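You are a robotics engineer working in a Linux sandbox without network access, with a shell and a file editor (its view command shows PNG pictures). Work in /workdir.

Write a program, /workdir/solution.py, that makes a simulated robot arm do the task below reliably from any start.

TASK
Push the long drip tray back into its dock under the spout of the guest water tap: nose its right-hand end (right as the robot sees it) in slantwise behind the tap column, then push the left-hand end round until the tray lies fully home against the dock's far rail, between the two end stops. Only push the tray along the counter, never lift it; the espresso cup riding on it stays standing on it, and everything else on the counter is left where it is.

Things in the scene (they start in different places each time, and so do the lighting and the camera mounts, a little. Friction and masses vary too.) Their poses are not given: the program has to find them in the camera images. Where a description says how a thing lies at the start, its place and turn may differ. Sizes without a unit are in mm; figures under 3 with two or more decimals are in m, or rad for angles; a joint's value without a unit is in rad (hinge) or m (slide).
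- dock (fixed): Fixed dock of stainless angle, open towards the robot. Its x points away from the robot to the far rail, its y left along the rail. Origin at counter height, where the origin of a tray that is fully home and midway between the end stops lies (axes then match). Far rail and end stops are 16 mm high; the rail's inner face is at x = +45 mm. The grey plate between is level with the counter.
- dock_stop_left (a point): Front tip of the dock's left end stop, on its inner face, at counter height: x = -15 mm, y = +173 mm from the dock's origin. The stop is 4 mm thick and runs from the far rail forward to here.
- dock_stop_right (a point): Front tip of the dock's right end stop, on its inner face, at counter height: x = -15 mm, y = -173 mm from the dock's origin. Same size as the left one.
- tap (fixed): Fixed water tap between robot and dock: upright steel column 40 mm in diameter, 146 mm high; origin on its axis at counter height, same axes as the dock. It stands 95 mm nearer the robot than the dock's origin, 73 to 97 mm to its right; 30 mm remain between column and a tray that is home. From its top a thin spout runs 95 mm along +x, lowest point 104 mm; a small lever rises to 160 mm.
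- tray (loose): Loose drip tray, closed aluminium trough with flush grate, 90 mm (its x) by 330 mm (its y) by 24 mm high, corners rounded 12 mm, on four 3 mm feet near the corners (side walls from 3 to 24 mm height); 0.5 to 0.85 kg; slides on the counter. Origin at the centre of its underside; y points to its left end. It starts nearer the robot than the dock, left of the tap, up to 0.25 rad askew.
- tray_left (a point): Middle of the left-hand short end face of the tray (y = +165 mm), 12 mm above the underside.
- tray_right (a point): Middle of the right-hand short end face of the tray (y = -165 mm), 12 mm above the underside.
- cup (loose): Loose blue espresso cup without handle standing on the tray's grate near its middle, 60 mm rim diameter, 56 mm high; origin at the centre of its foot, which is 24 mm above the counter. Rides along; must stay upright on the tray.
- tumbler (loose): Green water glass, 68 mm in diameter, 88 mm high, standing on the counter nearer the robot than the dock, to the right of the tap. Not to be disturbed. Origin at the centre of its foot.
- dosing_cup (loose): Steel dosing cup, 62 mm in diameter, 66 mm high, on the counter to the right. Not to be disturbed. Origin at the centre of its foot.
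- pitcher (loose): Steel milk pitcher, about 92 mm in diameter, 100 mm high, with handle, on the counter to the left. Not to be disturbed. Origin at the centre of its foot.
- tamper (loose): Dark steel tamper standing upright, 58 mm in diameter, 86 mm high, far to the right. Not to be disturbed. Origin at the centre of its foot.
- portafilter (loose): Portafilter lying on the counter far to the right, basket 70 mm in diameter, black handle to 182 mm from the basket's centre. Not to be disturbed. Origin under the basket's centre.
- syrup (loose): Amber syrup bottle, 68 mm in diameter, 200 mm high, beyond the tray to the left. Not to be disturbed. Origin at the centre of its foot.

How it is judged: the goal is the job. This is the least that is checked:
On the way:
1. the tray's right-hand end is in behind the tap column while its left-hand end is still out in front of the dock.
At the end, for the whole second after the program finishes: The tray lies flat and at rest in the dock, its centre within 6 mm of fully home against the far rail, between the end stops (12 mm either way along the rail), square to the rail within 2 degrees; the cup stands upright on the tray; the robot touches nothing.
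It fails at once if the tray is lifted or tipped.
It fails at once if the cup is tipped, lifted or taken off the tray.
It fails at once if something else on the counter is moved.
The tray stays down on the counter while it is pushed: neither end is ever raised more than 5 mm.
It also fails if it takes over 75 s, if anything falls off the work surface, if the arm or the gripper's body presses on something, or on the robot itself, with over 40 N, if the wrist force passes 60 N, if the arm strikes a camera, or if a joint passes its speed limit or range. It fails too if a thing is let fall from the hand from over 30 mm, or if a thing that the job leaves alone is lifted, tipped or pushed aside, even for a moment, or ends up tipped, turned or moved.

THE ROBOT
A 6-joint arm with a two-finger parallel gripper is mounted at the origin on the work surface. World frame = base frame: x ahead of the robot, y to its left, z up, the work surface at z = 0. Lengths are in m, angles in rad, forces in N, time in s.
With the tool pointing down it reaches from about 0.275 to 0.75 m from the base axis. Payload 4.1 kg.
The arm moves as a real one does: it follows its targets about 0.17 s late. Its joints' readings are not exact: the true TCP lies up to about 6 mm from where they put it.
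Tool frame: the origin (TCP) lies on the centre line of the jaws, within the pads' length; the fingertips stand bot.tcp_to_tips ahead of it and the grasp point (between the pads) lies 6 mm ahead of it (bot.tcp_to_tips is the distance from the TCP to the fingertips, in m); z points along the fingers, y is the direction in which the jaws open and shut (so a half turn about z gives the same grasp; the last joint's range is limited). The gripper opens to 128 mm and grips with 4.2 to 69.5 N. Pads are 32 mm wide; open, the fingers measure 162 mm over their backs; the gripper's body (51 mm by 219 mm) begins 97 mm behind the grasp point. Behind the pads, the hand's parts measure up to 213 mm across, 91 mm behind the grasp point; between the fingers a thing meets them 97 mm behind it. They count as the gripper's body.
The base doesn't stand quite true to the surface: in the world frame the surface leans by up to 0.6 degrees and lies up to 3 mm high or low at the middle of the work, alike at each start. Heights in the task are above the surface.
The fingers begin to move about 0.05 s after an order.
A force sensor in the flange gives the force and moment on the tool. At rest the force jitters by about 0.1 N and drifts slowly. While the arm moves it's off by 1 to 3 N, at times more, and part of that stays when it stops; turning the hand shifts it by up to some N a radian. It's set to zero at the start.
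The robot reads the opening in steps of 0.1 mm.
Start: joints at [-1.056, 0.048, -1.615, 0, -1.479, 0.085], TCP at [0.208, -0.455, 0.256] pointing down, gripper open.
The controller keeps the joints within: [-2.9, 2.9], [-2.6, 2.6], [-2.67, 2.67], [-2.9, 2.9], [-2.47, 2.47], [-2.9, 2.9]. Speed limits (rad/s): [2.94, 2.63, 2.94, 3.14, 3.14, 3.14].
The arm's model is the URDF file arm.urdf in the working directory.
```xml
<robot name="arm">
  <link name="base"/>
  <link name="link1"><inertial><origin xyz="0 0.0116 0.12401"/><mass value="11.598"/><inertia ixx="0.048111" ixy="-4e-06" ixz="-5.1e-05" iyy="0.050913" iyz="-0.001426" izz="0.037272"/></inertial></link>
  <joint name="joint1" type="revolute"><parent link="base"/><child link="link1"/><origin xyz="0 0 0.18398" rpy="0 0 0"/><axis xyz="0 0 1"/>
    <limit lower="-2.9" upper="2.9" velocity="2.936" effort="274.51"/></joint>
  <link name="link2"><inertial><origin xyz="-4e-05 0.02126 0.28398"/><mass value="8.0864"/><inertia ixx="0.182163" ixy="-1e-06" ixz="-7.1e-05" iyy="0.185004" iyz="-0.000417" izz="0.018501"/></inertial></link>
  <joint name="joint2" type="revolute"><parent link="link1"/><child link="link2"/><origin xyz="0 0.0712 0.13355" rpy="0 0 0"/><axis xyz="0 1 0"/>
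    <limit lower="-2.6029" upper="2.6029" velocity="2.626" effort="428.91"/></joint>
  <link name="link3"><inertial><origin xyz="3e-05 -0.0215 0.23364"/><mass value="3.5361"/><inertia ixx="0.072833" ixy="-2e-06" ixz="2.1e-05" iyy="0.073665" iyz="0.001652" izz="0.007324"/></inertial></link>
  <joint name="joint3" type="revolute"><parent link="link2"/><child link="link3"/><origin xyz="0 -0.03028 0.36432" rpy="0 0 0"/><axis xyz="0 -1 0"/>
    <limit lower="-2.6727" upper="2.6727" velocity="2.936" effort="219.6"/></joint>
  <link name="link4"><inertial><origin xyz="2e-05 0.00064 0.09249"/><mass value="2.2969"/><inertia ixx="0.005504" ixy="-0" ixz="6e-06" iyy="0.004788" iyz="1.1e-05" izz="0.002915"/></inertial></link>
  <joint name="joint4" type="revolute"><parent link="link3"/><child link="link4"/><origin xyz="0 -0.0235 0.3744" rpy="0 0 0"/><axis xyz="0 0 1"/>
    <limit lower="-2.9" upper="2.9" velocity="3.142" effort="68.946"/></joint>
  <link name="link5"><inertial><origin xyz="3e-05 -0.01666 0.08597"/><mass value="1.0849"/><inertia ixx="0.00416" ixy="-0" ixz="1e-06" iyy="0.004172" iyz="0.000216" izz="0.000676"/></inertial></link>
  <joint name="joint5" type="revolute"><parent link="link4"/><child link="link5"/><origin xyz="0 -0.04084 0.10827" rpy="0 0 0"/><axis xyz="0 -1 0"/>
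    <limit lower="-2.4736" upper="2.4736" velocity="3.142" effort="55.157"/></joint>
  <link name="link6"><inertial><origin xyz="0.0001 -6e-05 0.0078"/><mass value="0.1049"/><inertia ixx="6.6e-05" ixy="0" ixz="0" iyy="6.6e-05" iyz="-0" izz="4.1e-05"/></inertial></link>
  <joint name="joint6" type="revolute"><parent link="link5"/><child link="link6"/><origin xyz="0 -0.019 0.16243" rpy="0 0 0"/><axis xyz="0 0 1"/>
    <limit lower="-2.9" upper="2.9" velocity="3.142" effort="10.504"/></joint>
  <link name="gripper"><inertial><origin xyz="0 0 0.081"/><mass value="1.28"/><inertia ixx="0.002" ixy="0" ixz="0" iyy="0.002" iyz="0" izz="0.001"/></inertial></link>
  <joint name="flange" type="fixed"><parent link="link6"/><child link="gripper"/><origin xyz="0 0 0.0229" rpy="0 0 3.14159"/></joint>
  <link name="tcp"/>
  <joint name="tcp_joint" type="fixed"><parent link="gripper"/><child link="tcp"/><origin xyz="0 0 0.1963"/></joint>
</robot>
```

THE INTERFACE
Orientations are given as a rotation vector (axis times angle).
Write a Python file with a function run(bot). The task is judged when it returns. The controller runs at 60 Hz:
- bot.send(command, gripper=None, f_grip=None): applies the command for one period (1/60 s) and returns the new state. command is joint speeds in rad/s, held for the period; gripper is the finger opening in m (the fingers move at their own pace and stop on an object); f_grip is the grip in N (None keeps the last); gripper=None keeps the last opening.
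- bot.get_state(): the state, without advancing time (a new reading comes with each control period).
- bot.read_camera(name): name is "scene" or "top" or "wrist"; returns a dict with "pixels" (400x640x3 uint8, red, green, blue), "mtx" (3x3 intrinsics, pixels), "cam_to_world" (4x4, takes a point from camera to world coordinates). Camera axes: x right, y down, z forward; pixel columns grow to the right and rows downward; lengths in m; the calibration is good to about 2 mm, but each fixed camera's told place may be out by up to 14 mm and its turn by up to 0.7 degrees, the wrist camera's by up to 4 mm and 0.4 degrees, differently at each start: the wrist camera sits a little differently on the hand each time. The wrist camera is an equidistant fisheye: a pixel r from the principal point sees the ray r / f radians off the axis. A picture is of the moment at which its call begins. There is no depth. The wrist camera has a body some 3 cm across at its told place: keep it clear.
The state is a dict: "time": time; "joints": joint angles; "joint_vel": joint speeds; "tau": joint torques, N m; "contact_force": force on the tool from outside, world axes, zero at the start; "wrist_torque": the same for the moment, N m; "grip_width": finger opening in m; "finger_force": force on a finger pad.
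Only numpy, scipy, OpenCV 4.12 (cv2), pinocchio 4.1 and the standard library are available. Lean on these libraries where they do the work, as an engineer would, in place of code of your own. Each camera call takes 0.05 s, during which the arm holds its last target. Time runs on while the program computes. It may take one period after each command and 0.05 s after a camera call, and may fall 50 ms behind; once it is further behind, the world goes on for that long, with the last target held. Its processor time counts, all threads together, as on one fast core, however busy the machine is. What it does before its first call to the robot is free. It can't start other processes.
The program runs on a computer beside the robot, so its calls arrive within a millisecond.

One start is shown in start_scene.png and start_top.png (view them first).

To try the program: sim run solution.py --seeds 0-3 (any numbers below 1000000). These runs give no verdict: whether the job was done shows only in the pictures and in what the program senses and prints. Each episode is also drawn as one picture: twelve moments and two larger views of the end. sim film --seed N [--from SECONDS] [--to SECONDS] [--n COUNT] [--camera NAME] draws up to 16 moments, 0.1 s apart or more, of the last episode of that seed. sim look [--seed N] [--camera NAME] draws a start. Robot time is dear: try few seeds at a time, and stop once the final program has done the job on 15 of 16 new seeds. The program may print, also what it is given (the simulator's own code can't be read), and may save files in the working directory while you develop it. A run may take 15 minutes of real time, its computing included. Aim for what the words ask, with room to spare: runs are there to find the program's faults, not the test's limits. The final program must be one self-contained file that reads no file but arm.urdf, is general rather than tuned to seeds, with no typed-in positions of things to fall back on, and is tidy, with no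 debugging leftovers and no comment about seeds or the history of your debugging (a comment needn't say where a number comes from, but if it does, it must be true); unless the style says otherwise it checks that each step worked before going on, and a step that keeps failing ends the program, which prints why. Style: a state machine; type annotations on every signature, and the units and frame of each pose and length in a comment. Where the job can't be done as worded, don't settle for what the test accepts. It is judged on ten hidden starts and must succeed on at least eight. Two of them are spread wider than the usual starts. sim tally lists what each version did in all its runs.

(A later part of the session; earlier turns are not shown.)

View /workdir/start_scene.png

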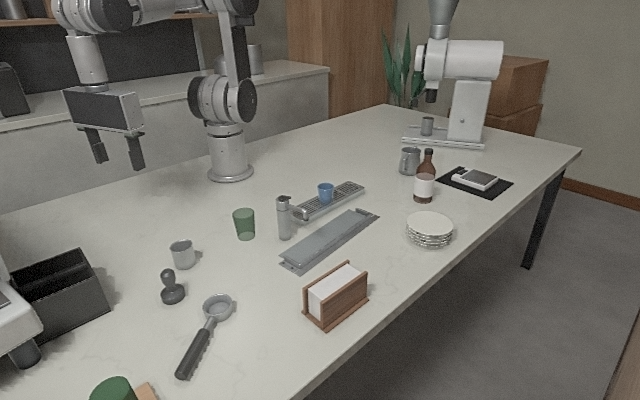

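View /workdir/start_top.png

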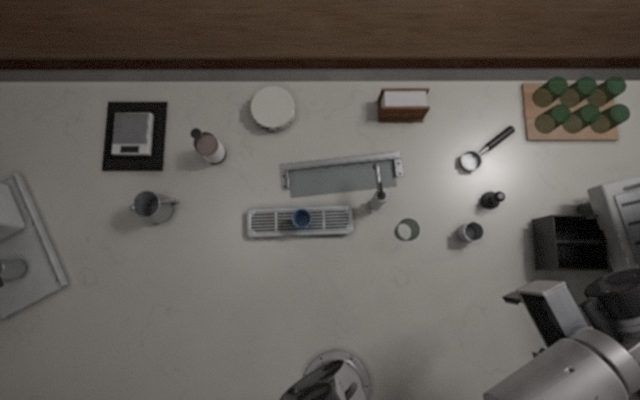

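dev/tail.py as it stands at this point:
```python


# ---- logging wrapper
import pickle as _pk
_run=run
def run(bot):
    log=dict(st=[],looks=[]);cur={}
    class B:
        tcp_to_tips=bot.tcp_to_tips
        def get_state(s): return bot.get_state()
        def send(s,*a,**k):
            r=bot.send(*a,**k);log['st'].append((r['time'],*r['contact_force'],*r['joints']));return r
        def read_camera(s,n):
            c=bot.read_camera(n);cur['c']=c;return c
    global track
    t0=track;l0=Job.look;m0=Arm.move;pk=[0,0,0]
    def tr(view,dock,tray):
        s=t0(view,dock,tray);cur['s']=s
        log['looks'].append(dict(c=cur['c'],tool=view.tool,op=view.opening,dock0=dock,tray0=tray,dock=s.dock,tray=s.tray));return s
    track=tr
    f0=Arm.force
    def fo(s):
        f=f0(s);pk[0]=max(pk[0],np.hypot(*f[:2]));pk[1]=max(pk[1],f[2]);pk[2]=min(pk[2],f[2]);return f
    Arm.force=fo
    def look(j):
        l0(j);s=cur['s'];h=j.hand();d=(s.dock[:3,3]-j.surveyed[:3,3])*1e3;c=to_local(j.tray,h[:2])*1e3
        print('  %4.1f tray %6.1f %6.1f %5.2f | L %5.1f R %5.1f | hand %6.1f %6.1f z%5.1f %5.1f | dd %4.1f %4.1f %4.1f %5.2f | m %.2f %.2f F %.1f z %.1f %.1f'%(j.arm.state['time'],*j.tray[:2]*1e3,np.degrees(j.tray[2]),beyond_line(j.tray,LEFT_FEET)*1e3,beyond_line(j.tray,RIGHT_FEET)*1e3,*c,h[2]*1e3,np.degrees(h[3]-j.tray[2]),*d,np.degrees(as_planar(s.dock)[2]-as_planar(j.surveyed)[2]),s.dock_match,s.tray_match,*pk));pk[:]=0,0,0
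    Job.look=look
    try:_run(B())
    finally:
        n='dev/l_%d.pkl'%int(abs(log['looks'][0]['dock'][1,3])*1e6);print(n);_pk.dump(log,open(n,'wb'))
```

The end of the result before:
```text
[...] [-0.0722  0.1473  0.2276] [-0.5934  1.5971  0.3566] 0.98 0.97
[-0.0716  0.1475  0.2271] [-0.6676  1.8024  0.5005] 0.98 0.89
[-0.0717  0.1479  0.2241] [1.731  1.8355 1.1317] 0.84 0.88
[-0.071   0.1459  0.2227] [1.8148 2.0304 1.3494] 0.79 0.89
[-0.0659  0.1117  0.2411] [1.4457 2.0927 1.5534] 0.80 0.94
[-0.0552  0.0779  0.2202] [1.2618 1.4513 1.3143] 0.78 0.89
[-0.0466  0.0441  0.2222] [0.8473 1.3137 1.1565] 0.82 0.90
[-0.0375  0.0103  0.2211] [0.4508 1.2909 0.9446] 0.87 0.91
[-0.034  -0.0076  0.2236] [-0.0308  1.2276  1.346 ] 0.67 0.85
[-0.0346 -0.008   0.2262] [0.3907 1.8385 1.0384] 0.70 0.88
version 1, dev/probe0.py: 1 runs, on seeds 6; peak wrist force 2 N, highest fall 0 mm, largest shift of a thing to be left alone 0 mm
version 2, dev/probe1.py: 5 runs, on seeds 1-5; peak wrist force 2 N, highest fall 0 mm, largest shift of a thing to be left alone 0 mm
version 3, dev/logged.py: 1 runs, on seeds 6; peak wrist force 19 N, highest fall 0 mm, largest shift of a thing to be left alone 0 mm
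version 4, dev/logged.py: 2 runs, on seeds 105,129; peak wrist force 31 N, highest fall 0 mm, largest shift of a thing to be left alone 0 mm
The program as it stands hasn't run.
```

```bash
cd /workdir; sed -i "s/log\['looks'\]\[0\]\['dock'\]\[1,3\]/log['looks'][0]['dock'][1,3]/" dev/tail.py; cat solution.py dev/tail.py > dev/logged.py; for s in 105 129 104; do sim run dev/logged.py --seeds $s; done
```

```text
seed 105: ran (50.58 s, 2.23 s of it while the program computed)
  peaks (forces smoothed over 0.04 s; joint_speed as a share of its limit): {'wrist_N': 24.09, 'joint_speed': 0.55}
  printed:
    at 6.1 s the tray is at x -127.1 mm, y 165.6 mm, 4.07 deg from home
       9.0 tray -127.8  164.4  4.12 | L -35.2 R -78.9 | hand  -72.5  -43.9 z 47.8  -0.2 | dd  1.3  3.7 -0.5  0.09 | m 1.00 0.90 F 7.3 z 2.4 -2.8
      10.1 tray -127.9  164.8  4.11 | L -35.1 R -78.9 | hand  -72.9  -42.7 z 13.4   0.0 | dd  1.3  3.8 -0.5  0.11 | m 1.00 0.92 F 1.4 z 0.6 -1.4
      12.4 tray -123.9  165.1  4.50 | L -32.2 R -74.0 | hand  -62.5  -42.0 z 13.2  -0.4 | dd  1.2  3.7 -0.4  0.09 | m 1.00 0.89 F 6.8 z 5.2 -3.0
      14.3 tray  -94.2  153.7  8.92 | L -17.2 R -35.9 | hand  -62.5  -42.1 z 13.4  -0.3 | dd  1.0  3.1 -0.0 -0.04 | m 0.87 0.91 F 8.0 z 4.3 -2.7
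      16.1 tray  -64.8  146.1 12.74 | L  -0.1 R   1.1 | hand  -62.5  -42.4 z 13.2  -0.3 | dd  0.8  1.9  0.9  0.08 | m 0.87 0.99 F 6.7 z 2.5 -1.8
      17.3 tray  -65.0  146.4 12.77 | L  -0.3 R   1.1 | hand  -74.1  -42.9 z 12.9  -0.3 | dd  0.8  2.0  1.2  0.04 | m 0.97 0.91 F 5.8 z 2.5 -0.6
    at 17.3 s the tray is at x -65.0 mm, y 146.4 mm, 12.77 deg from home
      21.2 tray  -65.1  146.7 12.66 | L  -0.1 R   0.8 | hand    0.7  195.0 z 13.5   0.0 | dd  3.0  2.2  1.7  0.14 | m 0.83 0.91 F 4.5 z 1.6 -3.2
      23.5 tray  -63.6  142.0 12.62 | L   0.5 R   1.1 | hand    2.6  185.5 z 15.5   0.0 | dd  3.0  1.8  1.8  0.15 | m 0.79 0.89 F 5.3 z 1.3 -2.2
      25.4 tray  -55.1  108.0 12.80 | L   1.0 R   2.5 | hand    2.6  185.4 z 15.5  -0.4 | dd  3.0  2.1  1.9  0.27 | m 0.79 0.87 F 6.1 z 1.4 -1.3
      27.2 tray  -57.1   72.6 13.08 | L  -9.4 R  -6.4 | hand   12.7  184.6 z 15.3  -0.6 | dd  2.4  1.8  2.0  0.25 | m 0.71 0.84 F 6.5 z 1.0 -1.2
      29.0 tray  -39.5   40.0 13.16 | L   0.6 R   4.0 | hand    2.8  185.5 z 15.5  -0.7 | dd  2.3  1.5  1.7  0.33 | m 0.82 0.84 F 6.6 z 1.5 -1.3
      30.8 tray  -33.8    5.1 12.53 | L   0.2 R   0.4 | hand    2.6  185.3 z 15.2  -0.0 | dd  1.8  1.5  1.8  0.30 | m 0.76 0.90 F 6.3 z 1.3 -1.4
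      31.8 tray  -33.1   -3.7 12.45 | L  -0.8 R  -1.1 | hand    2.5  185.5 z 15.4   0.2 | dd  1.8  2.0  1.6  0.11 | m 0.68 0.86 F 6.1 z 1.1 -0.3
      33.0 tray  -33.1   -3.8 12.40 | L  -0.7 R  -1.2 | hand    2.3  197.4 z 15.3   0.3 | dd  1.8  2.1  1.7  0.12 | m 0.72 0.86 F 5.3 z 1.2 -0.2
    at 33.0 s the tray is at x -33.1 mm, y -3.8 mm, 12.40 deg from home
      36.2 tray  -32.8   -3.6 12.40 | L  -0.4 R  -0.9 | hand  -73.6   60.5 z 13.6  89.8 | dd  0.5  6.4  1.4  0.21 | m 0.72 0.84 F 8.9 z 2.4 -1.5
      38.8 tray  -29.8   -2.3 11.19 | L   6.0 R  -0.9 | hand  -64.2   62.9 z 14.2  91.2 | dd  0.7  6.4  1.1  0.18 | m 0.68 0.83 F 12.5 z 9.5 -2.9
      40.4 tray  -19.2    0.4  6.98 | L  27.9 R  -1.0 | hand  -63.9   63.1 z 14.6  89.7 | dd  0.8  5.5  1.4  0.21 | m 0.75 0.84 F 22.2 z 18.9 -3.2
      42.0 tray   -8.6    0.4  2.78 | L  49.2 R  -1.5 | hand  -63.8   62.9 z 15.3  89.7 | dd  1.2  5.3  1.5  0.27 | m 0.74 0.84 F 22.6 z 17.9 -3.0
      43.3 tray   -1.2    0.6  0.22 | L  63.0 R  -0.8 | hand  -64.0   62.8 z 16.4  89.8 | dd  1.0  4.8  1.3  0.22 | m 0.72 0.83 F 19.0 z 14.7 -2.5
      45.7 tray   -0.8    0.3 -0.17 | L  64.4 R  -1.4 | hand  -75.2   62.3 z 16.3  90.2 | dd  1.2  5.1  1.6  0.25 | m 0.79 0.84 F 20.4 z 8.4 -2.2
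    at 45.7 s the tray is at x -0.8 mm, y 0.3 mm, -0.17 deg from home
      49.1 tray   -0.2    0.1 -0.04 | L  64.5 R  -0.6 | hand  -87.9   34.0 z232.1  -0.3 | dd -0.1 -0.0  0.2  0.02 | m 0.89 0.94 F 9.3 z 2.7 -2.5
    done: at 49.1 s the tray is at x -0.2 mm, y 0.1 mm, -0.04 deg from home
    dev/l_102840.pkl
seed 105 drawn, picture: /workdir/pics/film_10_105.png
1 run
seed 129: ran (58.51 s, 1.12 s of it while the program computed)
  peaks (forces smoothed over 0.04 s; joint_speed as a share of its limit): {'wrist_N': 31.01, 'joint_speed': 0.55}
  printed:
    at 5.3 s the tray is at x -131.0 mm, y 176.1 mm, -4.45 deg from home
       8.1 tray -131.4  175.1 -4.27 | L -15.0 R -101.5 | hand  -72.7  -50.9 z 47.5  -0.2 | dd  1.1  2.7 -0.4  0.04 | m 0.95 0.93 F 7.1 z 3.1 -2.6
       9.1 tray -131.5  175.0 -4.17 | L -15.3 R -101.4 | hand  -73.0  -50.2 z 13.4  -0.0 | dd  1.0  2.8 -0.4 -0.04 | m 0.92 0.95 F 1.2 z 1.6 -1.0
      11.5 tray -130.3  174.6 -4.26 | L -14.0 R -100.5 | hand  -60.0  -50.0 z 13.1   0.1 | dd  1.0  2.7 -0.2 -0.05 | m 0.92 0.94 F 9.7 z 6.6 -3.8
      13.9 tray -106.6  167.4  1.02 | L  -5.9 R -65.6 | hand  -59.9  -50.3 z 14.2   0.2 | dd  0.8  2.5 -0.2  0.06 | m 0.89 0.94 F 19.2 z 17.5 -4.0
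      16.2 tray  -85.3  160.2  6.61 | L  -1.1 R -31.8 | hand  -59.9  -51.1 z 14.9   0.2 | dd  0.4  1.0  0.5  0.02 | m 0.76 0.92 F 14.8 z 11.6 -4.4
      18.5 tray  -65.9  154.0 12.25 | L   1.8 R   0.4 | hand  -60.0  -52.6 z 16.4   0.3 | dd  0.0  0.6  0.9  0.01 | m 0.97 0.94 F 14.0 z 10.3 -4.2
      19.7 tray  -65.6  154.1 12.34 | L   1.9 R   1.1 | hand  -71.5  -52.7 z 17.5   0.2 | dd  0.1  0.6  0.9  0.02 | m 1.00 0.95 F 5.4 z 0.3 -3.2
    at 19.7 s the tray is at x -65.6 mm, y 154.1 mm, 12.34 deg from home
      23.6 tray  -65.6  153.7 12.38 | L   1.7 R   1.0 | hand    1.6  194.0 z 14.5  -0.1 | dd  1.3  2.5  1.3  0.10 | m 0.84 0.90 F 3.2 z 2.2 -1.3
      25.9 tray  -65.8  154.5 12.32 | L   1.8 R   0.9 | hand    3.1  179.4 z 15.4   0.0 | dd  1.3  2.7  1.5  0.14 | m 0.82 0.99 F 3.9 z 1.1 -1.6
      27.7 tray  -58.0  121.0 12.63 | L   1.4 R   2.1 | hand    3.2  179.4 z 15.7  -0.2 | dd  1.6  2.3  1.5  0.23 | m 0.85 0.95 F 7.5 z 1.2 -1.8
      29.5 tray  -60.4   83.9 13.07 | L -10.2 R  -7.2 | hand   13.2  180.0 z 15.6  -0.5 | dd  1.4  2.1  1.1  0.19 | m 0.81 0.96 F 7.6 z 1.2 -0.8
      31.3 tray  -52.6   48.7 13.03 | L -10.0 R  -7.2 | hand   13.2  181.0 z 15.6  -0.5 | dd  1.2  1.8  1.5  0.19 | m 0.72 0.95 F 10.1 z 3.8 -2.8
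      33.2 tray  -35.4   18.0 13.05 | L   0.1 R   3.0 | hand    3.3  179.9 z 15.6  -0.6 | dd  1.0  1.4  1.5  0.20 | m 0.85 0.95 F 7.8 z 1.2 -0.8
      34.6 tray  -33.0   -2.3 12.37 | L  -0.2 R  -0.9 | hand    3.1  179.6 z 15.8   0.2 | dd  0.7  1.2  1.5  0.15 | m 0.66 0.98 F 9.4 z 1.7 -0.9
      35.8 tray  -32.9   -3.1 12.42 | L  -0.4 R  -0.8 | hand    3.2  191.7 z 15.7   0.2 | dd  0.8  1.4  1.6  0.12 | m 0.58 0.93 F 7.3 z 1.3 -0.9
    at 35.8 s the tray is at x -32.9 mm, y -3.1 mm, 12.42 deg from home
      39.0 tray  -32.9   -2.9 12.35 | L  -0.2 R  -1.0 | hand  -71.2   68.7 z 14.0  90.0 | dd -0.5 -3.2  0.9  0.14 | m 0.92 0.85 F 6.9 z 1.8 -2.5
      41.2 tray  -33.2   -2.7 12.27 | L  -0.2 R  -1.4 | hand  -58.8   64.9 z 13.4  90.0 | dd -0.3 -3.3  1.0  0.19 | m 0.96 0.80 F 1.5 z 1.1 -0.5
      42.8 tray  -22.5   -1.4  8.10 | L  21.4 R  -1.6 | hand  -58.9   64.9 z 14.3  89.7 | dd -0.1 -3.2  0.9  0.17 | m 0.81 0.90 F 19.6 z 14.0 -3.3
      44.5 tray  -10.5    0.0  3.84 | L  44.6 R  -0.6 | hand  -58.9   64.9 z 14.0  89.8 | dd -0.9 -3.2  1.0  0.07 | m 0.81 0.84 F 13.5 z 10.6 -3.8
      45.6 tray   -6.5   -0.2  2.18 | L  52.6 R  -1.1 | hand  -58.9   65.0 z 13.8  89.2 | dd -1.0 -3.1  0.9  0.06 | m 0.95 0.84 F 22.8 z 19.7 -3.0
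    the tray is blocked
      46.8 tray   -6.3   -0.2  2.24 | L  52.7 R  -0.7 | hand  -70.2   65.1 z 14.2  89.2 | dd -1.1 -3.0  0.7  0.06 | m 0.95 0.78 F 8.5 z 4.4 -0.9
    at 46.8 s the tray is at x -6.3 mm, y -0.2 mm, 2.24 deg from home
      47.5 tray   -6.2   -0.2  2.30 | L  52.6 R  -0.5 | hand  -74.0   64.9 z 13.9  89.9 | dd -1.0 -3.0  0.6  0.06 | m 0.87 0.81 F 1.2 z 0.4 -0.7
      49.8 tray   -6.8   -0.1  2.12 | L  52.5 R  -1.5 | hand  -58.8   64.8 z 12.9  90.1 | dd -0.8 -3.1  1.0  0.09 | m 0.85 0.84 F 0.9 z 0.7 -0.6
      51.1 tray   -1.5   -0.0  0.32 | L  62.3 R  -1.0 | hand  -58.9   65.0 z 13.5  89.8 | dd -1.1 -3.0  0.7  0.03 | m 0.88 0.83 F 18.4 z 11.8 -4.0
      53.6 tray   -0.5   -0.1 -0.15 | L  64.5 R  -1.2 | hand  -70.3   64.7 z 13.6  90.2 | dd -0.9 -2.9  0.8  0.07 | m 0.88 0.80 F 20.2 z 10.2 -3.2
    at 53.6 s the tray is at x -0.5 mm, y -0.1 mm, -0.15 deg from home
      57.1 tray   -1.0   -1.0 -0.15 | L  63.9 R  -1.9 | hand  -90.0   27.4 z234.5  -5.6 | dd -0.1 -0.1 -0.4 -0.01 | m 0.90 0.93 F 7.1 z 1.6 -3.4
    done: at 57.1 s the tray is at x -1.0 mm, y -1.0 mm, -0.15 deg from home
    dev/l_13137.pkl
seed 129 drawn, picture: /workdir/pics/film_11_129.png
1 run
seed 104: ran (51.82 s, 1.13 s of it while the program computed)
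  peaks (forces smoothed over 0.04 s; joint_speed as a share of its limit): {'wrist_N': 27.02, 'joint_speed': 0.55}
  printed:
    at 5.0 s the tray is at x -129.4 mm, y 167.4 mm, -7.24 deg from home
       7.8 tray -130.4  166.0 -7.16 | L  -8.7 R -109.6 | hand  -71.6  -45.6 z 47.8  -0.2 | dd  1.6  4.3 -0.4  0.13 | m 1.00 0.98 F 4.2 z 2.6 -3.1
       8.8 tray -130.6  165.8 -7.05 | L  -9.2 R -109.6 | hand  -72.8  -43.7 z 13.5  -0.0 | dd  1.6  4.7 -0.5  0.06 | m 1.00 0.98 F 1.2 z 2.2 -0.6
      11.2 tray -129.4  165.5 -6.93 | L  -8.5 R -108.3 | hand  -59.9  -43.3 z 13.8  -0.1 | dd  1.5  4.6 -0.5  0.04 | m 1.00 0.96 F 8.2 z 5.3 -2.7
      13.4 tray -105.9  158.5 -0.48 | L  -3.2 R -70.6 | hand  -59.8  -43.3 z 15.3  -0.0 | dd  1.1  4.3 -0.8  0.08 | m 0.92 0.97 F 12.3 z 10.2 -2.9
      15.5 tray  -84.0  151.0  6.04 | L  -0.3 R -34.0 | hand  -59.8  -43.9 z 15.9  -0.0 | dd  0.4  3.0  0.5  0.05 | m 0.77 0.98 F 10.8 z 7.7 -2.8
      17.4 tray  -64.0  144.2 12.42 | L   1.1 R   0.7 | hand  -59.8  -44.9 z 16.9   0.1 | dd  0.1  2.6  0.7  0.08 | m 0.91 0.98 F 11.0 z 7.3 -2.8
      18.6 tray  -64.0  144.2 12.50 | L   0.9 R   0.9 | hand  -71.4  -44.9 z 17.2   0.0 | dd  0.1  2.6  0.6  0.06 | m 0.96 0.98 F 4.0 z 0.7 -2.7
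    at 18.6 s the tray is at x -64.0 mm, y 144.2 mm, 12.50 deg from home
      22.5 tray  -64.1  144.9 12.47 | L   1.0 R   0.9 | hand    2.1  194.0 z 13.3  -0.0 | dd  1.1  3.2  0.6  0.14 | m 0.86 0.86 F 2.9 z 2.1 -1.1
      24.7 tray  -64.0  144.4 12.27 | L   1.5 R   0.3 | hand    2.9  180.4 z 14.2   0.2 | dd  0.6  3.7  1.4  0.13 | m 0.86 0.85 F 4.7 z 0.8 -2.1
      26.6 tray  -56.1  110.8 12.81 | L   0.6 R   2.2 | hand    3.2  180.3 z 14.1  -0.3 | dd  0.5  3.3  1.6  0.16 | m 0.87 0.87 F 6.5 z 1.4 -1.4
      28.4 tray  -48.8   76.5 13.02 | L  -0.3 R   2.4 | hand    3.2  180.4 z 14.2  -0.5 | dd  0.5  3.2  1.3  0.17 | m 0.80 0.87 F 7.5 z 1.1 -0.7
      30.2 tray  -41.0   42.7 12.95 | L   0.2 R   2.6 | hand    3.1  180.4 z 14.2  -0.5 | dd  0.1  2.8  1.5  0.17 | m 0.88 0.88 F 6.6 z 1.0 -0.8
      32.0 tray  -34.7    8.9 12.96 | L  -1.0 R   1.4 | hand    3.2  180.5 z 14.4  -0.5 | dd  0.1  2.2  1.2  0.21 | m 0.85 0.86 F 8.1 z 2.8 -0.8
      33.2 tray  -32.7   -3.4 12.02 | L   0.7 R  -1.8 | hand    2.8  180.6 z 14.6   0.5 | dd -0.0  2.4  1.0  0.16 | m 0.63 0.89 F 8.0 z 1.3 -3.9
      34.3 tray  -32.7   -3.6 12.09 | L   0.5 R  -1.6 | hand    2.8  192.4 z 14.8   0.4 | dd  0.3  2.5  0.6  0.19 | m 0.60 0.88 F 7.1 z 0.9 -1.4
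    at 34.3 s the tray is at x -32.7 mm, y -3.6 mm, 12.09 deg from home
      37.5 tray  -32.3   -3.6 12.20 | L   0.6 R  -0.9 | hand  -72.6   67.6 z 13.1  89.9 | dd -0.8 -0.3  0.8  0.12 | m 0.90 0.95 F 4.9 z 1.9 -2.8
      39.8 tray  -32.5   -3.9 12.11 | L   0.6 R  -1.5 | hand  -59.4   65.3 z 14.1  90.1 | dd -0.5 -0.3  0.6  0.16 | m 0.87 0.97 F 2.4 z 1.5 -0.4
      41.3 tray  -21.8   -1.4  7.82 | L  22.9 R  -1.6 | hand  -59.4   65.5 z 14.2  89.8 | dd -0.5 -0.3  0.7  0.20 | m 0.90 0.92 F 13.2 z 7.9 -2.4
      42.9 tray  -10.2   -0.2  3.36 | L  45.9 R  -1.7 | hand  -59.3   65.4 z 14.3  89.9 | dd -0.6 -0.4  0.8  0.21 | m 0.93 0.97 F 18.9 z 16.4 -2.8
      44.4 tray   -1.9    0.2  0.11 | L  62.6 R  -1.8 | hand  -59.3   65.1 z 15.4  89.9 | dd -0.6 -0.4  0.8  0.20 | m 0.87 0.92 F 22.1 z 18.9 -2.9
      47.0 tray   -0.7    0.2 -0.16 | L  64.4 R  -1.3 | hand  -70.8   65.0 z 15.7  90.2 | dd -0.7 -0.2  0.7  0.17 | m 0.90 1.00 F 18.2 z 9.4 -2.7
    at 47.0 s the tray is at x -0.7 mm, y 0.2 mm, -0.16 deg from home
      50.3 tray   -0.7   -0.2 -0.06 | L  64.1 R  -1.2 | hand  -89.2   28.8 z231.0   5.6 | dd  0.1  0.1 -0.3  0.05 | m 0.92 0.93 F 3.8 z 1.9 -2.3
    done: at 50.3 s the tray is at x -0.7 mm, y -0.2 mm, -0.06 deg from home
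    dev/l_79879.pkl
seed 104 drawn, picture: /workdir/pics/film_12_104.png
1 run
```

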